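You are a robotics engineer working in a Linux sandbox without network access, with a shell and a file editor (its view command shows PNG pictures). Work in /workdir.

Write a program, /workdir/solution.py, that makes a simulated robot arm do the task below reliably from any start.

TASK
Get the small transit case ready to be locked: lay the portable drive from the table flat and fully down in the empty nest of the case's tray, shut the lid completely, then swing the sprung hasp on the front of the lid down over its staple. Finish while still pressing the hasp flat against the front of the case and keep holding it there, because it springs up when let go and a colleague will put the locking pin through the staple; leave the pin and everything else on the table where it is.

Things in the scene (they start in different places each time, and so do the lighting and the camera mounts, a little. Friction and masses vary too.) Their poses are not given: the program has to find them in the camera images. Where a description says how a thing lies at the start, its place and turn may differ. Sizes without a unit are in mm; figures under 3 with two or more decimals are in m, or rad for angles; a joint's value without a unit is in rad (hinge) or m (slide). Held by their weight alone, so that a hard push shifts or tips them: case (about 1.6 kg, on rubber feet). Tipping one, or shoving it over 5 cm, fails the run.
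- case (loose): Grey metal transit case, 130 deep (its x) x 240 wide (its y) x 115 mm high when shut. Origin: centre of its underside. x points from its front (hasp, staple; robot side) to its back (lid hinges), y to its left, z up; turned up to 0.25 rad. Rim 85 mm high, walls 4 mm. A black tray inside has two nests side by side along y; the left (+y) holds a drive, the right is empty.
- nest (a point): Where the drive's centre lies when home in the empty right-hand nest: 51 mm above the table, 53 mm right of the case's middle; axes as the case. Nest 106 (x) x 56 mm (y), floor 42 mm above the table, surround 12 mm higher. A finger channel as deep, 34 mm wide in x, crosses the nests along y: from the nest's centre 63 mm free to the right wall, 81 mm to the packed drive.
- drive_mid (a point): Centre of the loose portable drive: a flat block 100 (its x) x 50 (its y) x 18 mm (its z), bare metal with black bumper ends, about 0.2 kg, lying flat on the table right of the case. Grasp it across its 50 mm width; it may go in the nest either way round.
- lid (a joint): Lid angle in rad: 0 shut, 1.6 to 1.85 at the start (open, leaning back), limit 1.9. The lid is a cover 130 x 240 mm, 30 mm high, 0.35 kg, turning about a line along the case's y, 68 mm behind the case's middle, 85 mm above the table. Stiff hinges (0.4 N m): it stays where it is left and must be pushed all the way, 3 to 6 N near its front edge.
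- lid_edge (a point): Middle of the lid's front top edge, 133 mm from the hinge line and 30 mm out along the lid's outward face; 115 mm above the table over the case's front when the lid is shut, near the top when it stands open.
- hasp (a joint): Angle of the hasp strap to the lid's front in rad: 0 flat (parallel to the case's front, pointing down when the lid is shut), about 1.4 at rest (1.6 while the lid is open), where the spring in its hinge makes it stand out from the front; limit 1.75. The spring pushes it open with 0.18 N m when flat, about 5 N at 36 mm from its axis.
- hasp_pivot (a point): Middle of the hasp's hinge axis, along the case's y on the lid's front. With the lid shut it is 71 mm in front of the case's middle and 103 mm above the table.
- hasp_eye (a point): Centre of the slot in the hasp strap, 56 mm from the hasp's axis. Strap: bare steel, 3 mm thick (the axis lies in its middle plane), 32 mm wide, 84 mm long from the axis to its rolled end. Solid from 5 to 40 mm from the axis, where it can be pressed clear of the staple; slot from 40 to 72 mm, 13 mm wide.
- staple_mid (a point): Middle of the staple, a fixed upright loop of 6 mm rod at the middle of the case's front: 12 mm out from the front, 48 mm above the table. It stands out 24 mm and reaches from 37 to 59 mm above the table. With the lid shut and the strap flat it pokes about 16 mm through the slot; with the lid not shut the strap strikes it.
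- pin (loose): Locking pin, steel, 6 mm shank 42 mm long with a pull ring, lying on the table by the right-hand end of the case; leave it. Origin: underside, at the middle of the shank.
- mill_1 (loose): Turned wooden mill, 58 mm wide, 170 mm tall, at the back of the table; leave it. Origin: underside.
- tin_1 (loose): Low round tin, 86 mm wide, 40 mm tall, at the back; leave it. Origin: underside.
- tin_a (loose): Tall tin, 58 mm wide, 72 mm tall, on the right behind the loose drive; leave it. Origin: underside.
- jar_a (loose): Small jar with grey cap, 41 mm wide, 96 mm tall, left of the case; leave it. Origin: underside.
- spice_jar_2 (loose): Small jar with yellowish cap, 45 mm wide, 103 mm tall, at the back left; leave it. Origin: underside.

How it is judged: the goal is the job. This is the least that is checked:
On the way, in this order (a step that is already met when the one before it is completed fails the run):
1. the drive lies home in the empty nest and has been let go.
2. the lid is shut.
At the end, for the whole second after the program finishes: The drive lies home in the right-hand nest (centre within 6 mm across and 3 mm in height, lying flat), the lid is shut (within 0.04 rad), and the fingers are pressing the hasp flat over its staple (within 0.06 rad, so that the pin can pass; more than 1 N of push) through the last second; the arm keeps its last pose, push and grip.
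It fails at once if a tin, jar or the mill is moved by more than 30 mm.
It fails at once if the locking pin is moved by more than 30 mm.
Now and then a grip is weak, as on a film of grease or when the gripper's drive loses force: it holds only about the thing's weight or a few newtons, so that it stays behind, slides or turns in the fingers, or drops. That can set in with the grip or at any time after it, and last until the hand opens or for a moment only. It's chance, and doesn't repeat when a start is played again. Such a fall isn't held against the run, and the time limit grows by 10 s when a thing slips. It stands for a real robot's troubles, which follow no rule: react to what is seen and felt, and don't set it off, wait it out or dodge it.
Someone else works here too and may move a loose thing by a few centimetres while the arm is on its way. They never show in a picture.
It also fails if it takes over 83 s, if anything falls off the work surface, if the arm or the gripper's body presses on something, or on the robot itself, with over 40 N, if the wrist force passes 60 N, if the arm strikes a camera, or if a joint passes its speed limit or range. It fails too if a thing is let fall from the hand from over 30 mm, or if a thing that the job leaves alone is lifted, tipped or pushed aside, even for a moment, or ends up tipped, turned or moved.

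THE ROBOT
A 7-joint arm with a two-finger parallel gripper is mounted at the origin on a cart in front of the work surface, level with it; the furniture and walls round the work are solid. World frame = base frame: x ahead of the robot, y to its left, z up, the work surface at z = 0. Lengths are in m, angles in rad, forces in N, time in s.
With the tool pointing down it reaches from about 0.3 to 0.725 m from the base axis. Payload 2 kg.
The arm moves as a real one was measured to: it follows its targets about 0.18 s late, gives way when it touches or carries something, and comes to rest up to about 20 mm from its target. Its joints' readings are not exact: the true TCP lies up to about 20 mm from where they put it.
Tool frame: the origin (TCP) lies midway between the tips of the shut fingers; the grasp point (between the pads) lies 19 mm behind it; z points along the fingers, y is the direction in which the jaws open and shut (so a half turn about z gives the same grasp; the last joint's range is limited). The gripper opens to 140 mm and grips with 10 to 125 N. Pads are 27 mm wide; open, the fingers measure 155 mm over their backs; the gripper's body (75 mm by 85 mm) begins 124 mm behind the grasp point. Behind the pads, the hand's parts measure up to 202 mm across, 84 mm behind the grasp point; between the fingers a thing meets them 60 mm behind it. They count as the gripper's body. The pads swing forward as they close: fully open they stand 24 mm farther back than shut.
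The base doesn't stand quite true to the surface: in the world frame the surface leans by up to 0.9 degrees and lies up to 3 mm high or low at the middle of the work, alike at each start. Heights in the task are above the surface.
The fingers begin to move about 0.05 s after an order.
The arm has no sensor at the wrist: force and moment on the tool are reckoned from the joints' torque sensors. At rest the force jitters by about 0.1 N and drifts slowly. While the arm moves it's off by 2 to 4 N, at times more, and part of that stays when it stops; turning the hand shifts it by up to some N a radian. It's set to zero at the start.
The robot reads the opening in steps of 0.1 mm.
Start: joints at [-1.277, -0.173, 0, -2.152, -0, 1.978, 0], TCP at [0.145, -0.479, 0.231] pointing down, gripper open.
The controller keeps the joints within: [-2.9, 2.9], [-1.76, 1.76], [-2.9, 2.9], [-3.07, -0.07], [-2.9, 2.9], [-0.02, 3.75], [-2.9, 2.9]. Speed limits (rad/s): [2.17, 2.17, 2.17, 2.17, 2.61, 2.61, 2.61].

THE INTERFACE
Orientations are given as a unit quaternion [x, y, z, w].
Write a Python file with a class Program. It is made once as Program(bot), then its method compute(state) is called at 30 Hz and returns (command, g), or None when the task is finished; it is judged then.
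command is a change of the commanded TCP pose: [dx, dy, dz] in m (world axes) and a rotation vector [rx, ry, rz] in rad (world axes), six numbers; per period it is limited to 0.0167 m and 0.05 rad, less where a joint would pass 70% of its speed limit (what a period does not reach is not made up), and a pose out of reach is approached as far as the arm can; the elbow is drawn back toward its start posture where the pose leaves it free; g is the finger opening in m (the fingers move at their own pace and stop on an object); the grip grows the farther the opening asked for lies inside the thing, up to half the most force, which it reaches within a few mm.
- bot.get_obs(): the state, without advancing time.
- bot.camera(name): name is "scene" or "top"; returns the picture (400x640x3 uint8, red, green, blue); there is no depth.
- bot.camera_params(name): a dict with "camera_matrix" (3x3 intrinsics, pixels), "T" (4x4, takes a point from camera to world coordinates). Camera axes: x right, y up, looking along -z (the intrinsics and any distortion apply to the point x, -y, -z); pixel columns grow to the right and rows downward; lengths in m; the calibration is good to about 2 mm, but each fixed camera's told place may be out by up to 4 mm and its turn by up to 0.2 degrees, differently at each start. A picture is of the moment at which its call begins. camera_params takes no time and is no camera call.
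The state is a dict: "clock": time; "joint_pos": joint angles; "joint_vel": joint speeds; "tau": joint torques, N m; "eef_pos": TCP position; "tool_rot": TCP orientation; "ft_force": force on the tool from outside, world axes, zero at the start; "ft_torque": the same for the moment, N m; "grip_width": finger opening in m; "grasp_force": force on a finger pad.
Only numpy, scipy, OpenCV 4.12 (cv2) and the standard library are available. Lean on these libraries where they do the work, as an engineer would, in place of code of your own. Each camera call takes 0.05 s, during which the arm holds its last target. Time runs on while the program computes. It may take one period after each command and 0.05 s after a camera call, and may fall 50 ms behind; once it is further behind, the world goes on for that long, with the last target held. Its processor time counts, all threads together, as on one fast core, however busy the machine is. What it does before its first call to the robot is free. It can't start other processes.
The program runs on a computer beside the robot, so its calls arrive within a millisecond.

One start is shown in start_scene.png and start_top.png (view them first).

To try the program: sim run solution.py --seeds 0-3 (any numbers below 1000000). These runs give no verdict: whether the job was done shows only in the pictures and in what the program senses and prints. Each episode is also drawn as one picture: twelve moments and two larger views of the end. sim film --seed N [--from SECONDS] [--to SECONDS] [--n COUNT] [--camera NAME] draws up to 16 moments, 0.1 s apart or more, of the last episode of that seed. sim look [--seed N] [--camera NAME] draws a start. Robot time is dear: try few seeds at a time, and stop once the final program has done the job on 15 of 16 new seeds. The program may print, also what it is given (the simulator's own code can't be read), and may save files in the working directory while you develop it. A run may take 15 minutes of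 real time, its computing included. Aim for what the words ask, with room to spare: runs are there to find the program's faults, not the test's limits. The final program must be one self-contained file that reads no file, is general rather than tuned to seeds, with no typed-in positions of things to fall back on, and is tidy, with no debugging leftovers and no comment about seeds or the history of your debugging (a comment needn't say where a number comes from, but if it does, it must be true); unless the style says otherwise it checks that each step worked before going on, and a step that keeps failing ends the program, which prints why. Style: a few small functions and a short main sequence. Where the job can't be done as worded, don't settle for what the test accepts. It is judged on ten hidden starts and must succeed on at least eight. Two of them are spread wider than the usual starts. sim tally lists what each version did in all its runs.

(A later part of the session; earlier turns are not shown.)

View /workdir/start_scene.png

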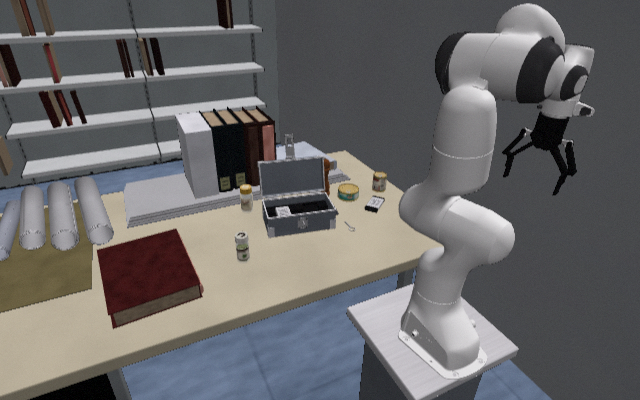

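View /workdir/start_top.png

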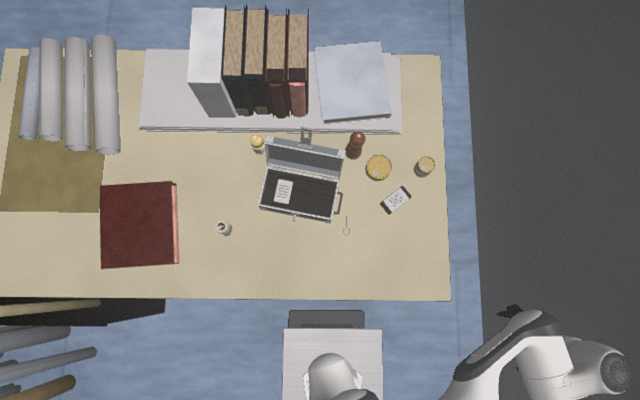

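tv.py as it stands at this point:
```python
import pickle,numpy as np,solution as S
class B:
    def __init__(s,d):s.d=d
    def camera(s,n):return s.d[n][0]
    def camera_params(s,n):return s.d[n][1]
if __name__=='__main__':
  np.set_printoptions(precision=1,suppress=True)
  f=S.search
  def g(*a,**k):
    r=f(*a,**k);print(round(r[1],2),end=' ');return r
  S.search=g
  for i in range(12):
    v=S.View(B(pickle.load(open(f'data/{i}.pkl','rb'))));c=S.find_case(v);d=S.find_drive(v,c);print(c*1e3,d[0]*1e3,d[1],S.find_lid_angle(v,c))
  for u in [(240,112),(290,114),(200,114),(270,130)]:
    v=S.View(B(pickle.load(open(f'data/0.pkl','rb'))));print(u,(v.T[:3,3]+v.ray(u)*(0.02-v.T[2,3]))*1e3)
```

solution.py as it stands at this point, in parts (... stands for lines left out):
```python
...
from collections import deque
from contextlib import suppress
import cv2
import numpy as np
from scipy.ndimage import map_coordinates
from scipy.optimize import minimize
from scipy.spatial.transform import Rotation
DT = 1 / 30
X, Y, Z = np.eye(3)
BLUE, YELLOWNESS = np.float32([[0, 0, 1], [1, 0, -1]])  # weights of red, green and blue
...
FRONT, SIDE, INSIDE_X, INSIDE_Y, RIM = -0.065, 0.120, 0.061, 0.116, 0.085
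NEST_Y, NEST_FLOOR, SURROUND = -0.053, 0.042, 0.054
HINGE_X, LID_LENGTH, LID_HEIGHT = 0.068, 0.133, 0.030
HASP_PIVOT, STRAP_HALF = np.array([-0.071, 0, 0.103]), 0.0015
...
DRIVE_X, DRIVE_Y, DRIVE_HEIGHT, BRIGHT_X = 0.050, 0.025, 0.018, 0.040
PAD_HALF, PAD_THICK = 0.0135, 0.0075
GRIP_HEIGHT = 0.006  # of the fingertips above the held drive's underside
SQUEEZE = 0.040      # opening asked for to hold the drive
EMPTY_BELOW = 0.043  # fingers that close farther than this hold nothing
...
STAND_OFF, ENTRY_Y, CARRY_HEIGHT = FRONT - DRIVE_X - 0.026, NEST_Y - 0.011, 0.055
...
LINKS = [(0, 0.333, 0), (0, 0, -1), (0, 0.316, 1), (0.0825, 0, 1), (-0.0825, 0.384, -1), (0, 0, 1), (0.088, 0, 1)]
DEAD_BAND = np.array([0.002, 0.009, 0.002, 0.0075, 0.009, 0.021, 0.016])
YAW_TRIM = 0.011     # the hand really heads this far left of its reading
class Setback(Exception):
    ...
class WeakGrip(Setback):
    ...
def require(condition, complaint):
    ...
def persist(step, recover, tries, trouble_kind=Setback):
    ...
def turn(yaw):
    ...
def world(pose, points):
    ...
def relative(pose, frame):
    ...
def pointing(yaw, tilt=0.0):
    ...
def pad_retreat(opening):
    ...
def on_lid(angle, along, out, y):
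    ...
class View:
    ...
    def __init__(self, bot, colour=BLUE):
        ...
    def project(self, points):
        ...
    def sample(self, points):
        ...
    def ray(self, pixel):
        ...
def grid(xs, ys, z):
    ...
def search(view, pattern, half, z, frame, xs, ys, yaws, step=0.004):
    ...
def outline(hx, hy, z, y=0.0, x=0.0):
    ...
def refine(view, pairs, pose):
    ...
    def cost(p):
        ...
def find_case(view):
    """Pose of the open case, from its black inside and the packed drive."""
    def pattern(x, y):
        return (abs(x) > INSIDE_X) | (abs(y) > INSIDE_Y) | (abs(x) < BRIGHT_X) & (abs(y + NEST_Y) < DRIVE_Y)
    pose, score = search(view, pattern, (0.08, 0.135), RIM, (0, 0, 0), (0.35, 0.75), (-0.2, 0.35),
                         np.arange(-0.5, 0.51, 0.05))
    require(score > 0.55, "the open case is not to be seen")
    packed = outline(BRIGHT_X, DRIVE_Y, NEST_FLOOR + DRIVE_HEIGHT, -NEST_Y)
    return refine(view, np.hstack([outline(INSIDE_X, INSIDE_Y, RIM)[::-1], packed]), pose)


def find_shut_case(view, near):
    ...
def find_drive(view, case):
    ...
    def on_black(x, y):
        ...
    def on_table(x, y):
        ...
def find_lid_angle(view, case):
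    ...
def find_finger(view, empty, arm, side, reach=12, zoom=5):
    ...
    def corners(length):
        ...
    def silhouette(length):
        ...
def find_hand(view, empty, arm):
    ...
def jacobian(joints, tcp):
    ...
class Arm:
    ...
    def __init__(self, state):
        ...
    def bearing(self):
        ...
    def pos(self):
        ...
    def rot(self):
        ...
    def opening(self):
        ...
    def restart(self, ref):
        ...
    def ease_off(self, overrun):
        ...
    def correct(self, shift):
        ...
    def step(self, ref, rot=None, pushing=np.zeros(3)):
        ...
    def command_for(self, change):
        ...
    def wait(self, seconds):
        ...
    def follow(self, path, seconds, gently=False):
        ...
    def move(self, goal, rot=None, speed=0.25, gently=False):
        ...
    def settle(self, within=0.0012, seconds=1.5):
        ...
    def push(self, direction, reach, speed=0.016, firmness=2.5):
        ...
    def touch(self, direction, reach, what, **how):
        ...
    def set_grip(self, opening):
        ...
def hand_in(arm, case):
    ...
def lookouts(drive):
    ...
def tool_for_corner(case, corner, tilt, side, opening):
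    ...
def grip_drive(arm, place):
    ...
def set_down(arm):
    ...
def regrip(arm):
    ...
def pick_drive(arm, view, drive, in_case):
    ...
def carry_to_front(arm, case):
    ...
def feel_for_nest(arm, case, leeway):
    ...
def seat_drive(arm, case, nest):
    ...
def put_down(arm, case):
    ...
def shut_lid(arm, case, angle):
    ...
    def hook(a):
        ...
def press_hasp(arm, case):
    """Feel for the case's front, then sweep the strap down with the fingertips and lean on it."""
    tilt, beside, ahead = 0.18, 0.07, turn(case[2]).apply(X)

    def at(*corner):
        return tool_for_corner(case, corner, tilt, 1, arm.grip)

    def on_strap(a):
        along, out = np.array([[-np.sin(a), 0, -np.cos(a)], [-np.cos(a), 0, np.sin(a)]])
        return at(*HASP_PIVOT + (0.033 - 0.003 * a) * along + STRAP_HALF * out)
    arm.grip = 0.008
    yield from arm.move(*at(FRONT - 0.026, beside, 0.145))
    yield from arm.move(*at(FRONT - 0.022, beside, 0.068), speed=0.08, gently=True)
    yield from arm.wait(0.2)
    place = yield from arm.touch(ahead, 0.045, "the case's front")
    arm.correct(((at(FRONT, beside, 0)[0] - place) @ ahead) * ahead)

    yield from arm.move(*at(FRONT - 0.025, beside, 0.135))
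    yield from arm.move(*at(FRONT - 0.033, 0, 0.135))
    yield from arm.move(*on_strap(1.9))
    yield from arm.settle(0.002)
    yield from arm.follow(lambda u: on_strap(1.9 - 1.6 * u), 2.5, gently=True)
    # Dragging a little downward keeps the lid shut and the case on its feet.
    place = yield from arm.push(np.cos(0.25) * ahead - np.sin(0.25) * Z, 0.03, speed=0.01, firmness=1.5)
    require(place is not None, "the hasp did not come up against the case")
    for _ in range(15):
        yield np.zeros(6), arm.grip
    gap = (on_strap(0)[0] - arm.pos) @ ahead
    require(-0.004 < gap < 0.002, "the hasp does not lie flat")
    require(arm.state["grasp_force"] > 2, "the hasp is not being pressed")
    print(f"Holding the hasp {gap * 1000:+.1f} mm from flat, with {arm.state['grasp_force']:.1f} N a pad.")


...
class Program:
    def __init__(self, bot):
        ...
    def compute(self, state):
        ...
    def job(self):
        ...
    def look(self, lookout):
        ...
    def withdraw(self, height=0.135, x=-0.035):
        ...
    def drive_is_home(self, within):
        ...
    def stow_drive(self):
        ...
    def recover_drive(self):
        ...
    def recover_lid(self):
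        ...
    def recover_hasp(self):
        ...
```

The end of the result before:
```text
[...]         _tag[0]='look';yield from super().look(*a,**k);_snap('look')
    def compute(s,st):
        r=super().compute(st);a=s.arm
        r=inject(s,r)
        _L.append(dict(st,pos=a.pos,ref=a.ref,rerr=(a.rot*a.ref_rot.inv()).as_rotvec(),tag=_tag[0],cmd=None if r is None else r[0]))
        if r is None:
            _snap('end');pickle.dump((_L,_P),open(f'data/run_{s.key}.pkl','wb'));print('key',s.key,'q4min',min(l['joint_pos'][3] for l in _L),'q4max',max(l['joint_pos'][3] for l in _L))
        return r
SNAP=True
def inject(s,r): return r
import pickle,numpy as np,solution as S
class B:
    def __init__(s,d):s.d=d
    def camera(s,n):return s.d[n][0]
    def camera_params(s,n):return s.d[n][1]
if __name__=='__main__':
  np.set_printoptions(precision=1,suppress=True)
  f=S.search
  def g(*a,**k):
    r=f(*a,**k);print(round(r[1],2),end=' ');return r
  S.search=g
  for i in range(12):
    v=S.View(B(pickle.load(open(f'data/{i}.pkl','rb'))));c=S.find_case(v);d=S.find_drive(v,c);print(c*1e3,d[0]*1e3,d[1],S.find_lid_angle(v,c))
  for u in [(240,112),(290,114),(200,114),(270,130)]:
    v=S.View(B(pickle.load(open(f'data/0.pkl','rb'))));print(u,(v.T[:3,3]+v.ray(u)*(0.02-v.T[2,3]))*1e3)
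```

```bash
cd /workdir && ls pics | tail -20; python3 -c "
import pickle,cv2,numpy as np
L,P=pickle.load(open('data/run_2764142.pkl','rb'))
print([(p[0],round(p[1]['clock'],1)) for p in P])
a=P[0][2];b=P[-1][2]
im=np.vstack([np.hstack([a['top'][0],a['scene'][0]]),np.hstack([b['top'][0],b['scene'][0]])])
cv2.imwrite('p.png',cv2.resize(im[...,::-1],None,fx=1.4,fy=1.4))
"
```

View /workdir/p.png

```text
film_46_203.png
film_50_204.png
film_50_205.png
film_50_206.png
film_50_207.png
film_54_208.png
film_54_209.png
film_54_210.png
film_54_211.png
film_58_212.png
film_58_213.png
film_58_214.png
film_58_215.png
film_59_213.png
look_1.png
part_0_7.png
part_1_11.png
part_2_100.png
part_3_7.png
part_4_213.png
[('start', 0.0), ('look', 2.6), ('pick_drive', 9.5), ('feel_for_nest', 24.0), ('seat_drive', 29.0), ('look', 33.7), ('shut_lid', 45.2), ('look', 51.5), ('end', 55.4)]
```

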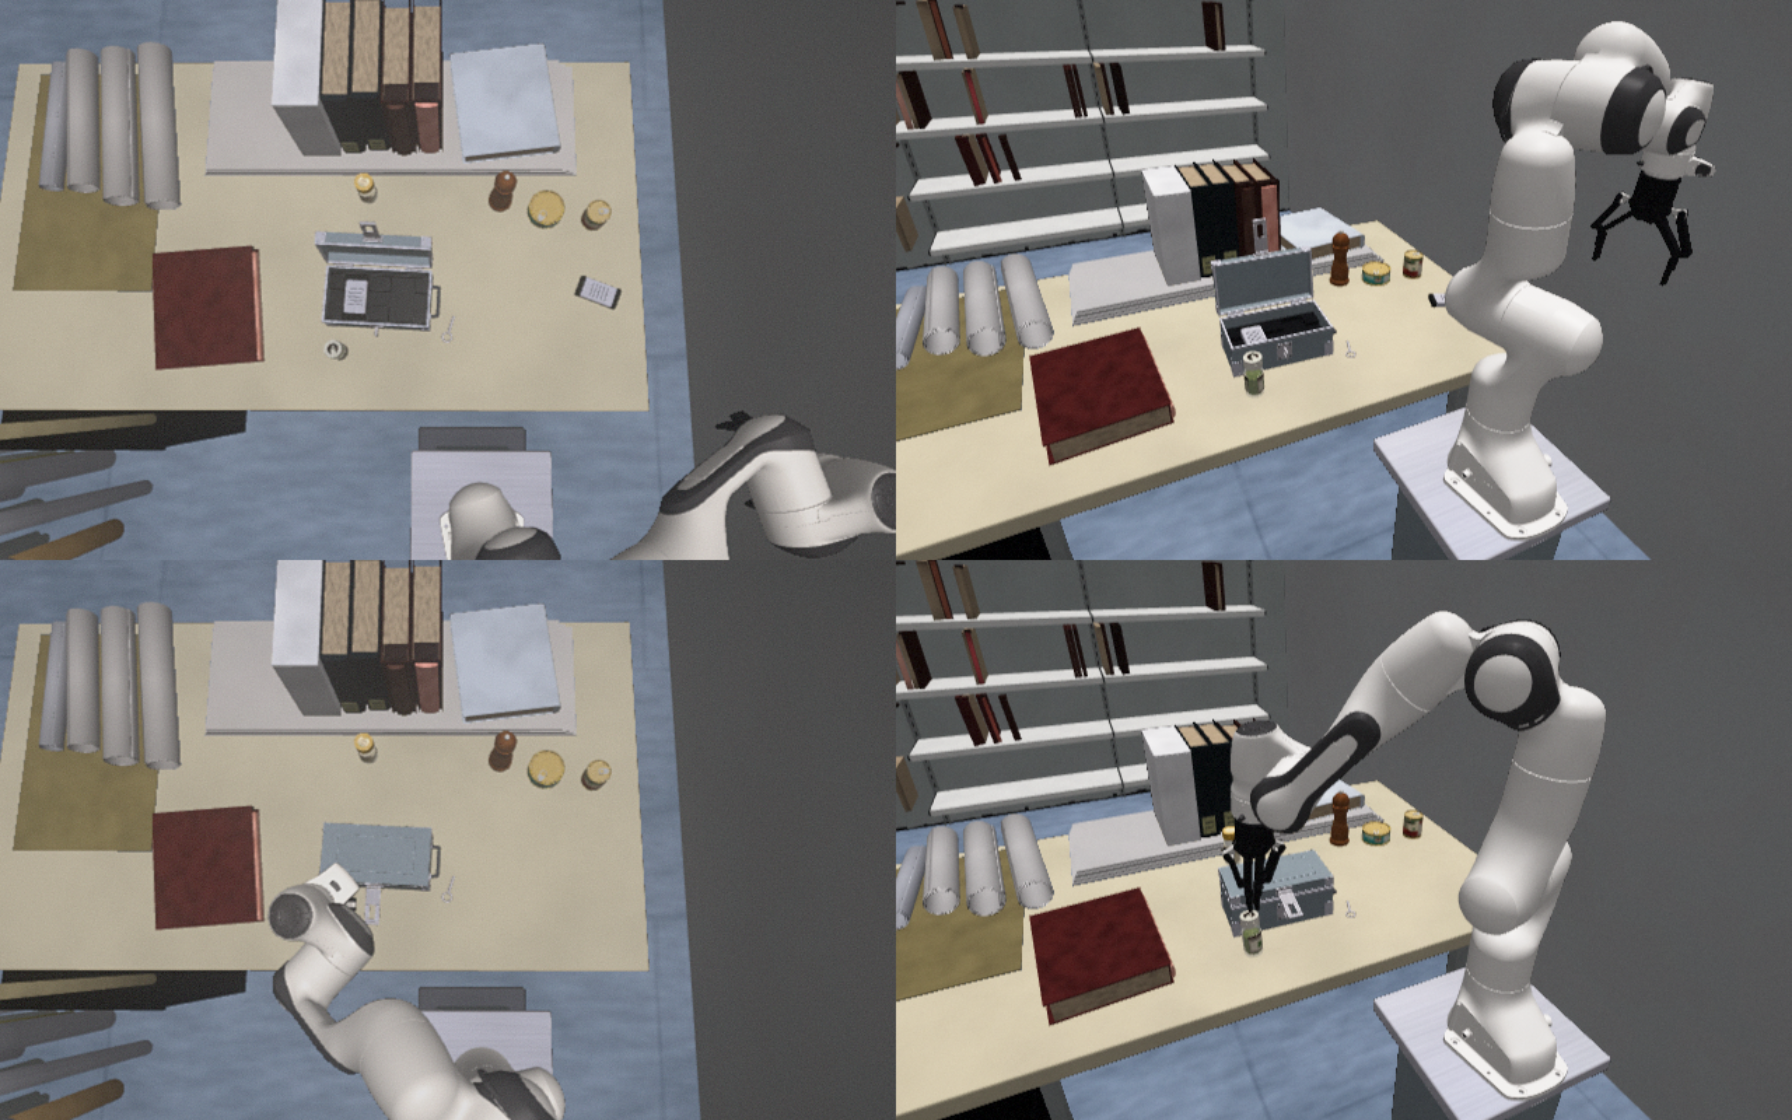

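```bash
cd /workdir && ls data | wc -l; cat > mos.py <<'E'
import pickle,glob,cv2,numpy as np,solution as S
from tv import B
ims=[];seen=set()
for f in sorted(glob.glob('data/*.pkl')):
    d=pickle.load(open(f,'rb'))
    if isinstance(d,tuple):
        if not d[1]: continue
        d=d[1][0][2]
    if 'top' not in d: continue
    k=round(d['top'][1]['T'][0,3],6)
    if k in seen: continue
    seen.add(k)
    v=S.View(B(d));c=S.find_case(v)
    g=S.world(c,S.grid(np.arange(.3,-.3,-.0025),np.arange(.35,-.35,-.0025),0.03))
    u=v.project(g).astype(np.float32)
    im=cv2.remap(d['top'][0],u[...,0],u[...,1],1)[...,::-1].copy()
    cv2.putText(im,'%.2f %.2f %.2f'%tuple(c),(2,232),0,.5,(0,0,255),1);ims.append(im)
print(len(ims))
while len(ims)%6: ims.append(0*ims[0])
cv2.imwrite('p.png',np.vstack([np.hstack(ims[i:i+6]) for i in range(0,len(ims),6)]))
E
python3 mos.py
```

View /workdir/p.png

```text
30
Traceback (most recent call last):
  File "/workdir/mos.py", line 8, in <module>
    d=d[1][0][2]
      ~~~~~~~^^^
KeyError: 2
```

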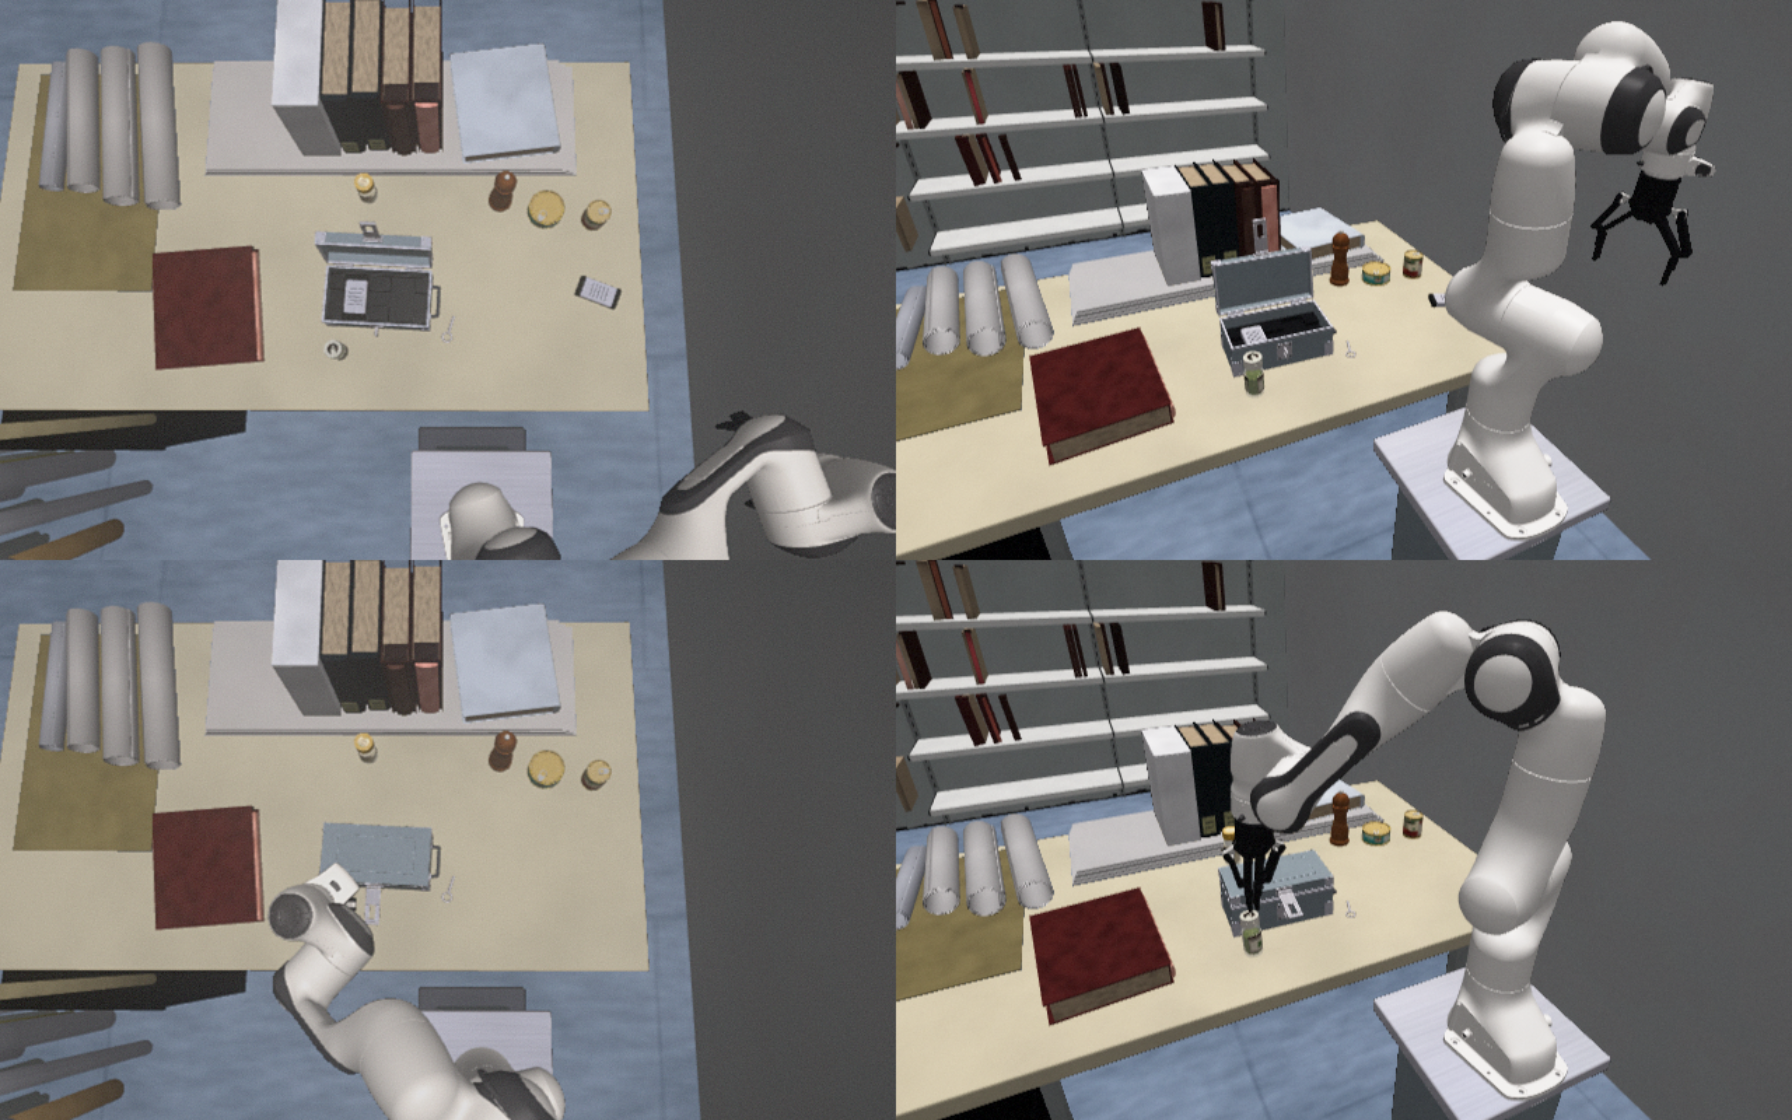

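```bash
cd /workdir && sed -i 's/        d=d\[1\]\[0\]\[2\]/        try: d=d[1][0][2]\n        except Exception: continue/' mos.py && sed -i "s/if 'top' not in d/if not isinstance(d,dict) or 'top' not in d/" mos.py && python3 mos.py
```

View /workdir/p.png

```text
15
```

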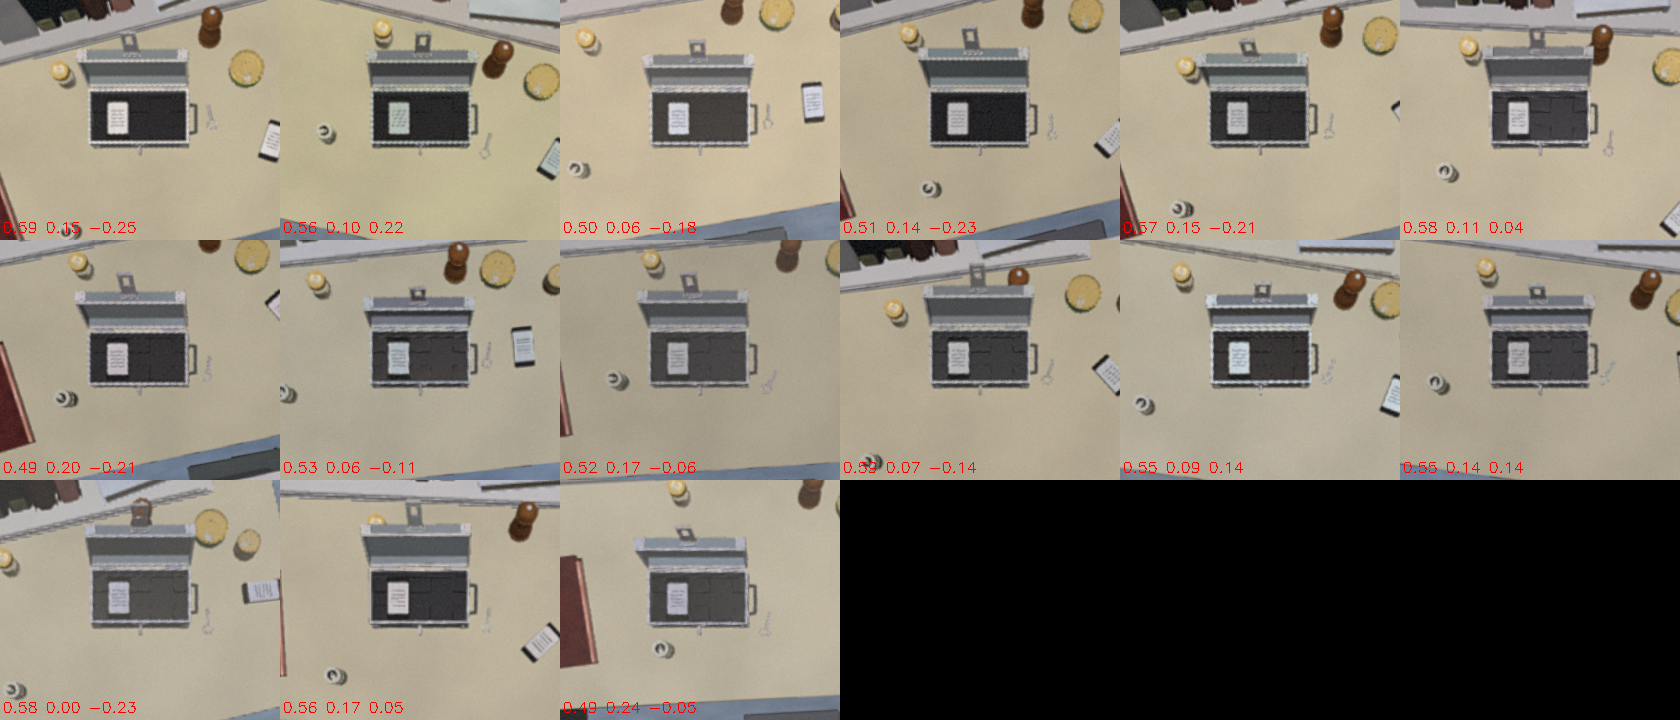

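```bash
cd /workdir && cat > sc.py <<'E'
import pickle,glob,cv2,numpy as np,solution as S
from solution import *
from tv import B
def pat(w):
    def pattern(x,y):
        nests=(abs(x)<BRIGHT_X)&(abs(abs(y)+NEST_Y)<DRIVE_Y)
        return ((abs(x)>INSIDE_X)|(abs(y)>INSIDE_Y))+nests*np.where(y>0,1,w)
    return pattern
for f in sorted(glob.glob('data/run*.pkl')):
    L,P=pickle.load(open(f,'rb'))
    for n,o,d in P:
        if n not in('start','look'):continue
        v=View(B(d));out=[]
        for w in(0,.3,.5):
            p,s=search(v,pat(w),(0.08,0.135),RIM,(0,0,0),(.35,.75),(-.2,.35),np.arange(-.5,.51,.05));out.append('%.2f (%.3f %.3f %.2f)'%(s,*p))
        print(f[9:16],n,'%4.1f'%o['clock'],*out)
E
python3 sc.py; sim tally | tail -30
```

```text
2571866 start  0.0 0.79 (0.578 0.001 -0.20) 0.77 (0.578 0.001 -0.20) 0.75 (0.578 0.001 -0.20)
2571866 look  2.6 0.79 (0.578 0.001 -0.20) 0.77 (0.578 0.001 -0.20) 0.74 (0.578 0.001 -0.20)
2571866 look 23.9 0.79 (0.578 0.001 -0.20) 0.77 (0.578 0.001 -0.20) 0.75 (0.578 0.001 -0.20)
2571866 look 50.9 0.57 (0.578 0.001 -0.20) 0.65 (0.578 0.001 -0.20) 0.69 (0.578 0.001 -0.20)
2580841 start  0.0 0.81 (0.550 0.137 0.15) 0.80 (0.550 0.137 0.15) 0.77 (0.550 0.137 0.15)
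2580841 look  2.6 0.81 (0.550 0.137 0.15) 0.80 (0.550 0.137 0.15) 0.77 (0.550 0.137 0.15)
2580841 look 22.1 0.81 (0.550 0.137 0.15) 0.80 (0.550 0.137 0.15) 0.77 (0.550 0.137 0.15)
2580841 look 47.6 0.61 (0.550 0.137 0.15) 0.69 (0.550 0.137 0.15) 0.73 (0.550 0.137 0.15)
2625204 start  0.0 0.82 (0.530 0.065 -0.10) 0.80 (0.530 0.065 -0.10) 0.78 (0.530 0.065 -0.10)
2625204 look  2.6 0.82 (0.530 0.065 -0.10) 0.80 (0.530 0.065 -0.10) 0.78 (0.530 0.065 -0.10)
2625204 look 31.3 0.61 (0.530 0.065 -0.10) 0.69 (0.530 0.065 -0.10) 0.74 (0.530 0.065 -0.10)
2628166 start  0.0 0.82 (0.554 0.089 0.15) 0.80 (0.554 0.089 0.15) 0.77 (0.554 0.089 0.15)
2628166 look  2.6 0.82 (0.554 0.089 0.15) 0.80 (0.554 0.089 0.15) 0.77 (0.554 0.089 0.15)
2628166 look 22.3 0.59 (0.554 0.089 0.15) 0.68 (0.554 0.089 0.15) 0.73 (0.554 0.089 0.15)
2628166 look 33.3 0.59 (0.554 0.089 0.15) 0.67 (0.554 0.089 0.15) 0.72 (0.554 0.089 0.15)
2658870 start  0.0 0.86 (0.506 0.141 -0.25) 0.84 (0.506 0.141 -0.25) 0.81 (0.506 0.141 -0.25)
2658870 look  2.6 0.86 (0.506 0.141 -0.25) 0.84 (0.506 0.141 -0.25) 0.81 (0.506 0.141 -0.25)
2658870 look 31.1 0.65 (0.506 0.141 -0.25) 0.73 (0.506 0.141 -0.25) 0.78 (0.506 0.141 -0.25)
2658870 look 41.7 0.65 (0.506 0.141 -0.25) 0.73 (0.506 0.141 -0.25) 0.78 (0.506 0.141 -0.25)
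2675438 start  0.0 0.82 (0.554 0.173 0.05) 0.81 (0.554 0.173 0.05) 0.78 (0.554 0.173 0.05)
2675438 look  2.6 0.82 (0.554 0.173 0.05) 0.81 (0.554 0.173 0.05) 0.78 (0.554 0.173 0.05)
2675438 look 31.7 0.61 (0.554 0.173 0.05) 0.69 (0.554 0.173 0.05) 0.74 (0.554 0.173 0.05)
2712969 start  0.0 0.83 (0.518 0.165 -0.05) 0.81 (0.518 0.165 -0.05) 0.79 (0.518 0.165 -0.05)
2712969 look  2.6 0.83 (0.518 0.165 -0.05) 0.81 (0.518 0.165 -0.05) 0.79 (0.518 0.165 -0.05)
2712969 look 33.2 0.62 (0.518 0.165 -0.05) 0.70 (0.518 0.165 -0.05) 0.74 (0.518 0.165 -0.05)
2728060 start  0.0 0.86 (0.574 0.153 -0.20) 0.84 (0.574 0.153 -0.20) 0.81 (0.574 0.153 -0.20)
2763160 start  0.0 0.84 (0.502 0.065 -0.15) 0.81 (0.502 0.065 -0.15) 0.79 (0.502 0.065 -0.15)
2763160 look  2.6 0.84 (0.502 0.065 -0.15) 0.82 (0.502 0.065 -0.15) 0.79 (0.502 0.065 -0.15)
2763160 look 19.4 0.60 (0.502 0.065 -0.15) 0.68 (0.502 0.065 -0.15) 0.74 (0.502 0.065 -0.15)
2763160 look 47.0 0.59 (0.502 0.065 -0.15) 0.68 (0.502 0.065 -0.15) 0.73 (0.502 0.065 -0.15)
2764142 start  0.0 0.85 (0.490 0.237 -0.05) 0.83 (0.490 0.237 -0.05) 0.81 (0.490 0.237 -0.05)
2764142 look  2.6 0.85 (0.490 0.237 -0.05) 0.83 (0.490 0.237 -0.05) 0.81 (0.490 0.237 -0.05)
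2764142 look 33.7 0.64 (0.490 0.237 -0.05) 0.72 (0.490 0.237 -0.05) 0.77 (0.490 0.237 -0.05)
2764142 look 51.5 0.43 (0.734 0.033 0.05) 0.42 (0.746 -0.051 -0.50) 0.43 (0.746 -0.051 -0.50)
2860539 start  0.0 0.84 (0.586 0.145 -0.25) 0.81 (0.586 0.145 -0.25) 0.78 (0.586 0.145 -0.25)
2882922 start  0.0 0.80 (0.578 0.113 0.05) 0.79 (0.578 0.113 0.05) 0.76 (0.578 0.113 0.05)
2883056 start  0.0 0.86 (0.554 0.101 0.25) 0.84 (0.554 0.101 0.25) 0.81 (0.554 0.101 0.25)
2883056 look  2.6 0.86 (0.554 0.101 0.25) 0.84 (0.554 0.101 0.25) 0.81 (0.554 0.101 0.25)
2883056 look 31.2 0.65 (0.554 0.101 0.25) 0.73 (0.554 0.101 0.25) 0.78 (0.554 0.101 0.25)
2883056 look 56.7 0.42 (0.538 0.105 0.25) 0.44 (0.538 0.105 0.25) 0.44 (0.538 0.105 0.25)
2895346 start  0.0 0.80 (0.586 0.073 -0.10) 0.78 (0.586 0.073 -0.10) 0.75 (0.586 0.073 -0.10)
2895346 look  2.6 0.80 (0.586 0.073 -0.10) 0.78 (0.586 0.073 -0.10) 0.76 (0.586 0.073 -0.10)
2895346 look 31.3 0.59 (0.586 0.073 -0.10) 0.66 (0.586 0.073 -0.15) 0.71 (0.586 0.073 -0.15)
2897816 start  0.0 0.86 (0.494 0.201 -0.20) 0.84 (0.494 0.201 -0.20) 0.81 (0.494 0.201 -0.20)
2897816 look  2.6 0.86 (0.494 0.201 -0.20) 0.84 (0.494 0.201 -0.20) 0.81 (0.494 0.201 -0.20)
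2897816 look 25.5 0.65 (0.494 0.201 -0.20) 0.71 (0.494 0.201 -0.20) 0.75 (0.494 0.201 -0.20)
2897816 look 54.7 0.64 (0.494 0.201 -0.20) 0.72 (0.494 0.201 -0.20) 0.77 (0.494 0.201 -0.20)
versions 1-3: 16 runs
version 4, dev.py: 1 runs, on seeds 0; peak wrist force 10 N, highest fall 2 mm, largest shift of a thing to be left alone 0 mm
version 5, dev.py: 1 runs, on seeds 0; peak wrist force 8 N, highest fall 2 mm, largest shift of a thing to be left alone 0 mm
version 6, dev.py: 4 runs, on seeds 1-4; peak wrist force 13 N, highest fall 1 mm, largest shift of a thing to be left alone 0 mm
version 7, dev.py: 3 runs, on seeds 5-7; peak wrist force 12 N, highest fall 0 mm, largest shift of a thing to be left alone 0 mm
version 8, dev.py: 3 runs, on seeds 8-10; peak wrist force 13 N, highest fall 24 mm, largest shift of a thing to be left alone 0 mm
version 9, dev2.py: 1 runs, on seeds 11; peak wrist force 1 N, highest fall 0 mm, largest shift of a thing to be left alone 0 mm
version 10, dev.py: 3 runs, on seeds 1,4,11; peak wrist force 36 N, highest fall 7 mm, largest shift of a thing to be left alone 1 mm
version 11, dev.py: 2 runs, on seeds 1,11; peak wrist force 18 N, highest fall 0 mm, largest shift of a thing to be left alone 0 mm
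version 12, solution.py: 4 runs, on seeds 100-103; peak wrist force 13 N, highest fall 1 mm, largest shift of a thing to be left alone 0 mm
version 13, dev.py: 2 runs, on seeds 100-101; peak wrist force 16 N, highest fall 2 mm, largest shift of a thing to be left alone 0 mm
version 14, dev.py: 3 runs, on seeds 7,101,213; peak wrist force 17 N, highest fall 1 mm, largest shift of a thing to be left alone 15 mm
version 15, solution.py as it stands: 16 runs, on seeds 200-215; peak wrist force 16 N, highest fall 1 mm, largest shift of a thing to be left alone 14 mm
```

```bash
cd /workdir && python3 - <<'E'
s=open('solution.py').read()
s=s.replace('''    """Pose of the open case, from its black inside and the packed drive."""
    def pattern(x, y):
        return (abs(x) > INSIDE_X) | (abs(y) > INSIDE_Y) | (abs(x) < BRIGHT_X) & (abs(y + NEST_Y) < DRIVE_Y)
''','''    """Pose of the open case, from its black inside and the packed drive. The other nest may be full or empty."""
    def pattern(x, y):
        nests = (abs(x) < BRIGHT_X) & (abs(abs(y) + NEST_Y) < DRIVE_Y)
        return ((abs(x) > INSIDE_X) | (abs(y) > INSIDE_Y)) + nests * np.where(y > 0, 1, 0.5)
''')
s=s.replace('''    """Feel for the case's front, then sweep the strap down with the fingertips and lean on it."""
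    tilt, beside, ahead = 0.18, 0.07, turn''','''    """Feel for the case's front on the right, away from the jar, then sweep the strap down and lean on it."""
    tilt, beside, ahead = 0.18, -0.06, turn''')
open('solution.py','w').write(s)
E
cat > mos2.py <<'E'
import pickle,glob,cv2,numpy as np,solution as S
from tv import B
ims=[]
for f in sorted(glob.glob('data/run*.pkl')):
    L,P=pickle.load(open(f,'rb'))
    for n,o,d in P:
        if n!='pick_drive':continue
        row=[]
        for cam in('top','scene'):
            v=S.View(B({'top':d[cam]}));u=v.project(o['eef_pos']).astype(int)
            im=cv2.copyMakeBorder(d[cam][0],70,70,70,70,0)[u[1]:u[1]+140,u[0]:u[0]+140,::-1]
            row.append(cv2.resize(im,None,fx=2,fy=2))
        im=np.hstack(row);cv2.putText(im,'%.2f %.2f'%tuple(o['eef_pos'][:2]),(2,15),0,.5,(0,0,255),1);ims.append(im);break
while len(ims)%3: ims.append(0*ims[0])
cv2.imwrite('p.png',np.vstack([np.hstack(ims[i:i+3]) for i in range(0,len(ims),3)]))
E
python3 mos2.py
```

View /workdir/p.png

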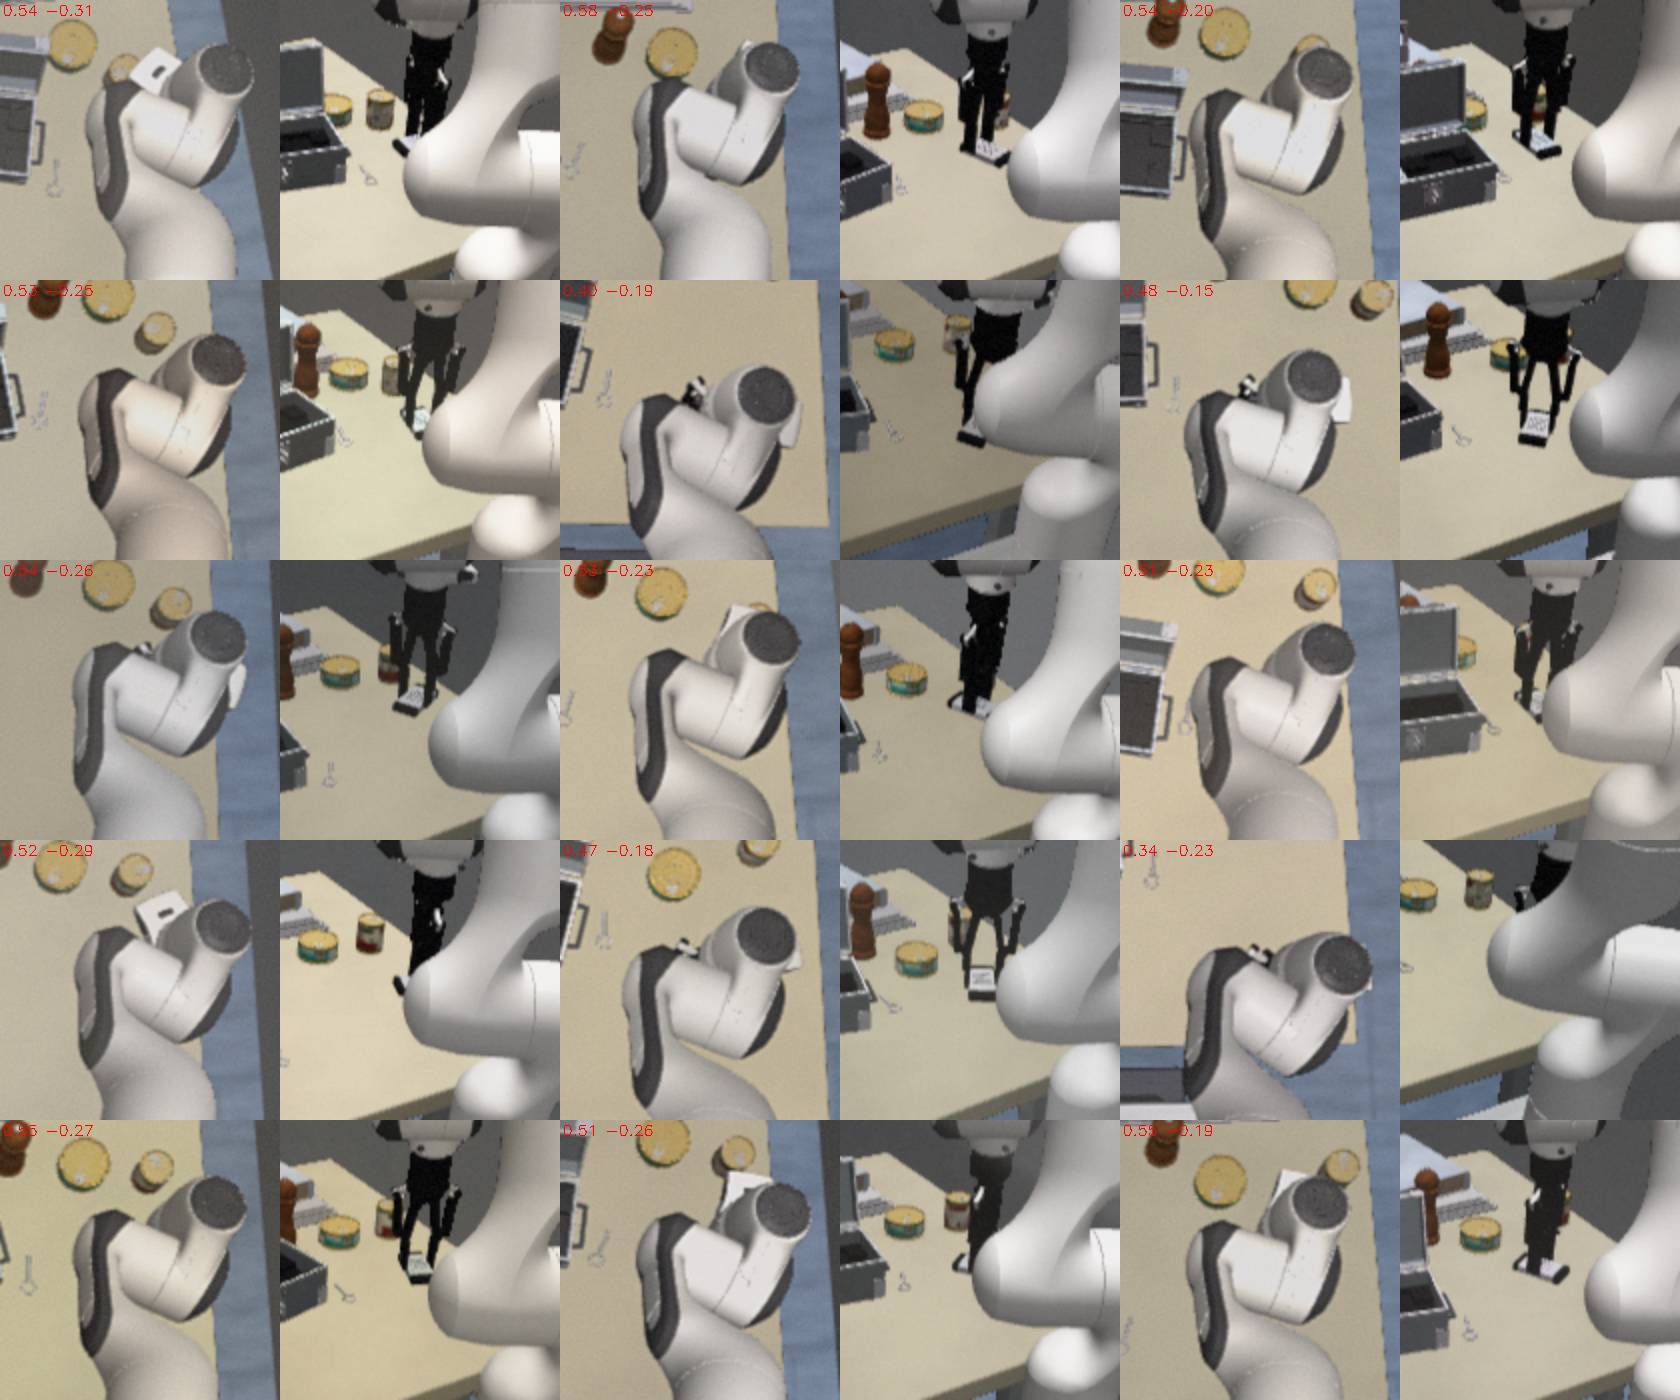

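```bash
cd /workdir && cat solution.py devtail.py > dev.py; sim run dev.py --seeds 206,213,215 2>&1 | cut -c1-200; cat pl.py
```

```text
seed 206: ran (73.78 s, 0.26 s of it while the program computed)
  peaks (forces smoothed over 0.04 s; joint_speed as a share of its limit): {'wrist_N': 12.72, 'joint_speed': 0.62}; upsets: ['drive was moved 22 mm at 3.2 s']
  printed:
      0.1 case [545.3  10.8 -87.6] drive [  590.2  -305.9 -1305.4]
      2.5 case [545.3  10.9 -87.1] drive [  589.9  -306.  -1312.5]
      2.5   correct [-2.3 12.9  0. ]
      8.0   push [-0. -0. -1.] [ 590.  -306.6    4.6] off [ 0.1 -0.6  0. ] rot [ 4.8 -1.6  2.5] dF [-0.3  1.5  5.5] g 1.9
      8.0   correct [  1.3  -3.4 -10.8]
     17.8   push [ 1.  -0.1  0. ] None off [ 0.   0.2 -0.7] rot [ 3.2  5.1 -0.7] dF [-2.6 -0.1  1.6] g 61.9
    Trying again: the case's front was not felt where it should be.
     20.3   push [-0. -0. -1.] [384.2 -39.4   0.7] off [-1.1 -0.   0. ] rot [ 0.7  3.1 -2.6] dF [-2.9  1.1 12.5] g 63.2
     24.2 case [545.3  10.9 -87.4] drive [363.5 -38.2 -75.1]
     24.2   correct [ 1.3 -0.7  0. ]
     29.7   push [-0. -0. -1.] [363.6 -38.5 -10.8] off [ 0.1 -0.3  0. ] rot [ 3.2  1.  -0. ] dF [-3.8  1.2 16.3] g 7.8
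     29.7   correct [-0.6  1.8  4.6]
     35.4   push [ 1.  -0.1  0. ] [425.  -42.8  53.3] off [ 0.   0.1 -1.7] rot [1.9 9.3 0.3] dF [-3.7 -0.6  0.1] g 63.9
     39.8   push [-0. -0. -1.] [540.  -52.9  61.5] off [ 0.5 -0.   0. ] rot [-0.1  0.8 -0.1] dF [-0.9  0.7  3.4] g 64.1
     41.9   push [-0.1 -1.  -0. ] [536.4 -73.3  73.1] off [-1.4  0.1 -0.4] rot [-1.3  1.2 -1.6] dF [-0.9  3.7  0.7] g 67.4
     45.5   push [-0. -0. -1.] [541.2 -43.   49.4] off [0.8 0.  0. ] rot [ 0.3 -0.   0.6] dF [-1.   3.2  5.1] g 64.1
     50.0 case [545.3  10.8 -86.7] drive IN CASE [ 1.1 -0.1 -3.2]
    The drive is home, within 1.1 mm of the nest's middle.
     50.0 find_lid_angle 1780.0000000000007
     60.0   push [-0. -0. -1.] [528.   11.2 107.3] off [-3.8 -0.8  0. ] rot [ 1.7  8.7 -3.6] dF [-5.6 -0.2  4.6] g 3.0
     60.0   gap/sunk -1.9 g 3.0
     60.0   correct [-0.  -0.  -1.9]
     64.9   push [ 1.  -0.1  0. ] [466.1 -42.7  64.1] off [-0.  -0.2 -1.6] rot [-0.1  8.8 -0.4] dF [-5.6  0.9  0.7] g 1.4
     64.9   correct [-4.   0.3 -0. ]
     71.7   push [ 1.  -0.1 -0.2] [460.1  18.2  66.2] off [-0.4  0.  -1.7] rot [0.2 4.7 0.7] dF [-5.9  0.2  3.7] g 4.6
     72.2   gap/sunk -0.2 g 4.6
    Holding the hasp -0.2 mm from flat, with 4.6 N a pad.
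    key 2727717 q4min -2.8157653220465537 q4max -1.6008621471949016
seed 213: ran (58.23 s, 0.16 s of it while the program computed)
  peaks (forces smoothed over 0.04 s; joint_speed as a share of its limit): {'wrist_N': 10.45, 'joint_speed': 0.52}
  printed:
      0.1 case [492.3 239.9 -47.9] drive [ 513.  -274.9 1210.5]
      2.5 case [492.2 239.9 -49.4] drive [ 513.  -274.8 1209.3]
      2.5   correct [-4.2 15.   0. ]
      7.5   push [-0. -0. -1.] [ 513.4 -275.2    4.2] off [ 0.4 -0.5  0. ] rot [ 6.2 -0.5 -2.1] dF [-0.6  2.9  9.5] g 3.1
      7.5   correct [  1.2  -3.3 -10.4]
     16.9   push [ 1. -0.  0.] [381.5 179.8  51.6] off [-0.1 -1.4 -3.4] rot [-4.7 20.1  5.3] dF [-4.6 -3.2  0.1] g 62.1
     21.6   push [-0. -0. -1.] [497.3 175.9  57.6] off [0.8 0.2 0. ] rot [ 0.1 -0.5 -1.7] dF [-0.1 -0.4  1.1] g 62.4
     24.0   push [-0. -1. -0.] [496.8 151.2  70.9] off [ 1.6 -0.1  1.3] rot [ 2.  -5.2  0. ] dF [-1.   4.6  1.7] g 64.9
     28.5   push [-0. -0. -1.] [497.3 182.   47.6] off [0.6 0.3 0. ] rot [-0.1  2.2 -0. ] dF [-1.4 -0.8  2.4] g 63.5
     33.7 case [492.6 239.9 -48. ] drive IN CASE [-0.7  0.2  6.3]
    The drive is home, within 0.8 mm of the nest's middle.
     33.7 find_lid_angle 1680.0000000000007
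     44.7   push [-0. -0. -1.] [476.3 238.2  99.6] off [-2.3 -2.4  0. ] rot [-4.4  7.6 -3.3] dF [-5.2 -0.4  6.9] g 3.4
     44.7   gap/sunk 5.3 g 3.4
     44.7   correct [0.  0.  5.3]
     49.4   push [ 1. -0.  0.] [413.3 181.7  62.2] off [-0.1 -2.  -3.5] rot [-3.5  5.6 -2.4] dF [-3.7  0.6  2.2] g 1.6
     49.4   correct [-1.9  0.1 -0. ]
     56.1   push [ 1.  -0.  -0.2] [407.5 244.9  67.1] off [-0.1  0.8 -0.7] rot [-0.4  1.7 -0.5] dF [-5.6  1.9  2.5] g 3.5
     56.6   gap/sunk -0.6 g 3.8
    Holding the hasp -0.6 mm from flat, with 3.8 N a pad.
    key 2764142 q4min -2.8214017730370577 q4max -1.6383804953359777
seed 215: ran (53.31 s, 0.14 s of it while the program computed)
  peaks (forces smoothed over 0.04 s; joint_speed as a share of its limit): {'wrist_N': 12.37, 'joint_speed': 0.51}; upsets: ['drive was moved 25 mm at 1.5 s']
  printed:
      0.1 case [528.5  90.6 171.8] drive [ 438.4 -210.7  623.3]
      2.5 case [528.5  90.6 171.9] drive [ 422.6 -191.9  623.6]
      2.5   correct [-2.4 13.8  0. ]
      7.0   push [-0. -0. -1.] [ 423.  -192.3    2.7] off [ 0.5 -0.3  0. ] rot [ 7.3 -1.7 -1. ] dF [-2.8  2.   9.4] g 3.6
      7.0   correct [ 1.1 -2.6 -8.9]
     14.3   push [1.  0.2 0. ] [428.3   8.5  53.4] off [-0.   0.2 -1.6] rot [-1.   9.7  1.6] dF [-3.9  0.7 -0.6] g 63.5
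     18.6   push [-0. -0. -1.] [542.4  27.9  61. ] off [ 0.8 -0.1  0. ] rot [-0.4 -0.4  0.1] dF [-1.9  0.1  2.8] g 63.8
     20.7   push [ 0.2 -1.  -0. ] [543.5   5.5  72.7] off [-1.9 -0.3 -0.2] rot [-3.   2.5 -1.1] dF [-0.9  3.2  2. ] g 65.9
     25.4   push [-0. -0. -1.] [539.5  36.   49.1] off [-0.7  0.1  0. ] rot [0.4 3.3 0.3] dF [-1.5  0.2  3.2] g 63.7
     29.9 case [528.6  90.6 172.4] drive IN CASE [ 0.   0.  -0.5]
    The drive is home, within 0.0 mm of the nest's middle.
     29.9 find_lid_angle 1850.000000000001
     39.9   push [-0. -0. -1.] [512.8  87.7 104. ] off [-2.4 -0.6  0. ] rot [ 1.1  7.8 -0.7] dF [-4.   1.3  6.8] g 3.2
     39.9   gap/sunk 1.4 g 3.2
     39.9   correct [0.  0.  1.4]
     44.5   push [1.  0.2 0. ] [463.6  18.9  64.3] off [-0.1  0.5 -1.4] rot [ 1.2  4.9 -2.1] dF [-4.  -2.2  3.6] g 1.0
     44.5   correct [-1.9 -0.3 -0. ]
     51.2   push [ 1.   0.2 -0.2] [444.2  75.4  66.7] off [-0.2 -0.6 -1.2] rot [-1.2  3.9  0.9] dF [-5.8 -3.9  4.9] g 4.3
     51.7   gap/sunk -0.1 g 4.4
    Holding the hasp -0.1 mm from flat, with 4.4 N a pad.
    key 2772803 q4min -2.764954186145224 q4max -1.6251101654002056
seed 206 drawn, picture: /workdir/pics/film_62_206.png
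seed 213 drawn, picture: /workdir/pics/film_62_213.png
seed 215 drawn, picture: /workdir/pics/film_62_215.png
3 run
import sys,pickle,numpy as np
from plot import plot
log,pics=pickle.load(open(f'data/run_{sys.argv[1]}.pkl','rb'))
a,b=(float(x) for x in sys.argv[2:4])
L=[l for l in log if a<=l['clock']<=b];A=lambda k:np.array([l[k] for l in L])
ref=A('ref');d=np.vstack([ref[:1]]*5+[ref[:-5]])
plot(A('clock'),[('pos',np.c_[A('pos')-ref[-1],ref-ref[-1]]*1e3),('err',np.clip((A('pos')-d)*1e3,-15,15)),('rot',np.clip(A('rerr')*1e3,-40,40)),('F',A('ft_force')),('grip',np.c_[A('grip_width')*1e3,A('grasp_force')])],'p.png',W=1800,H=250)
```

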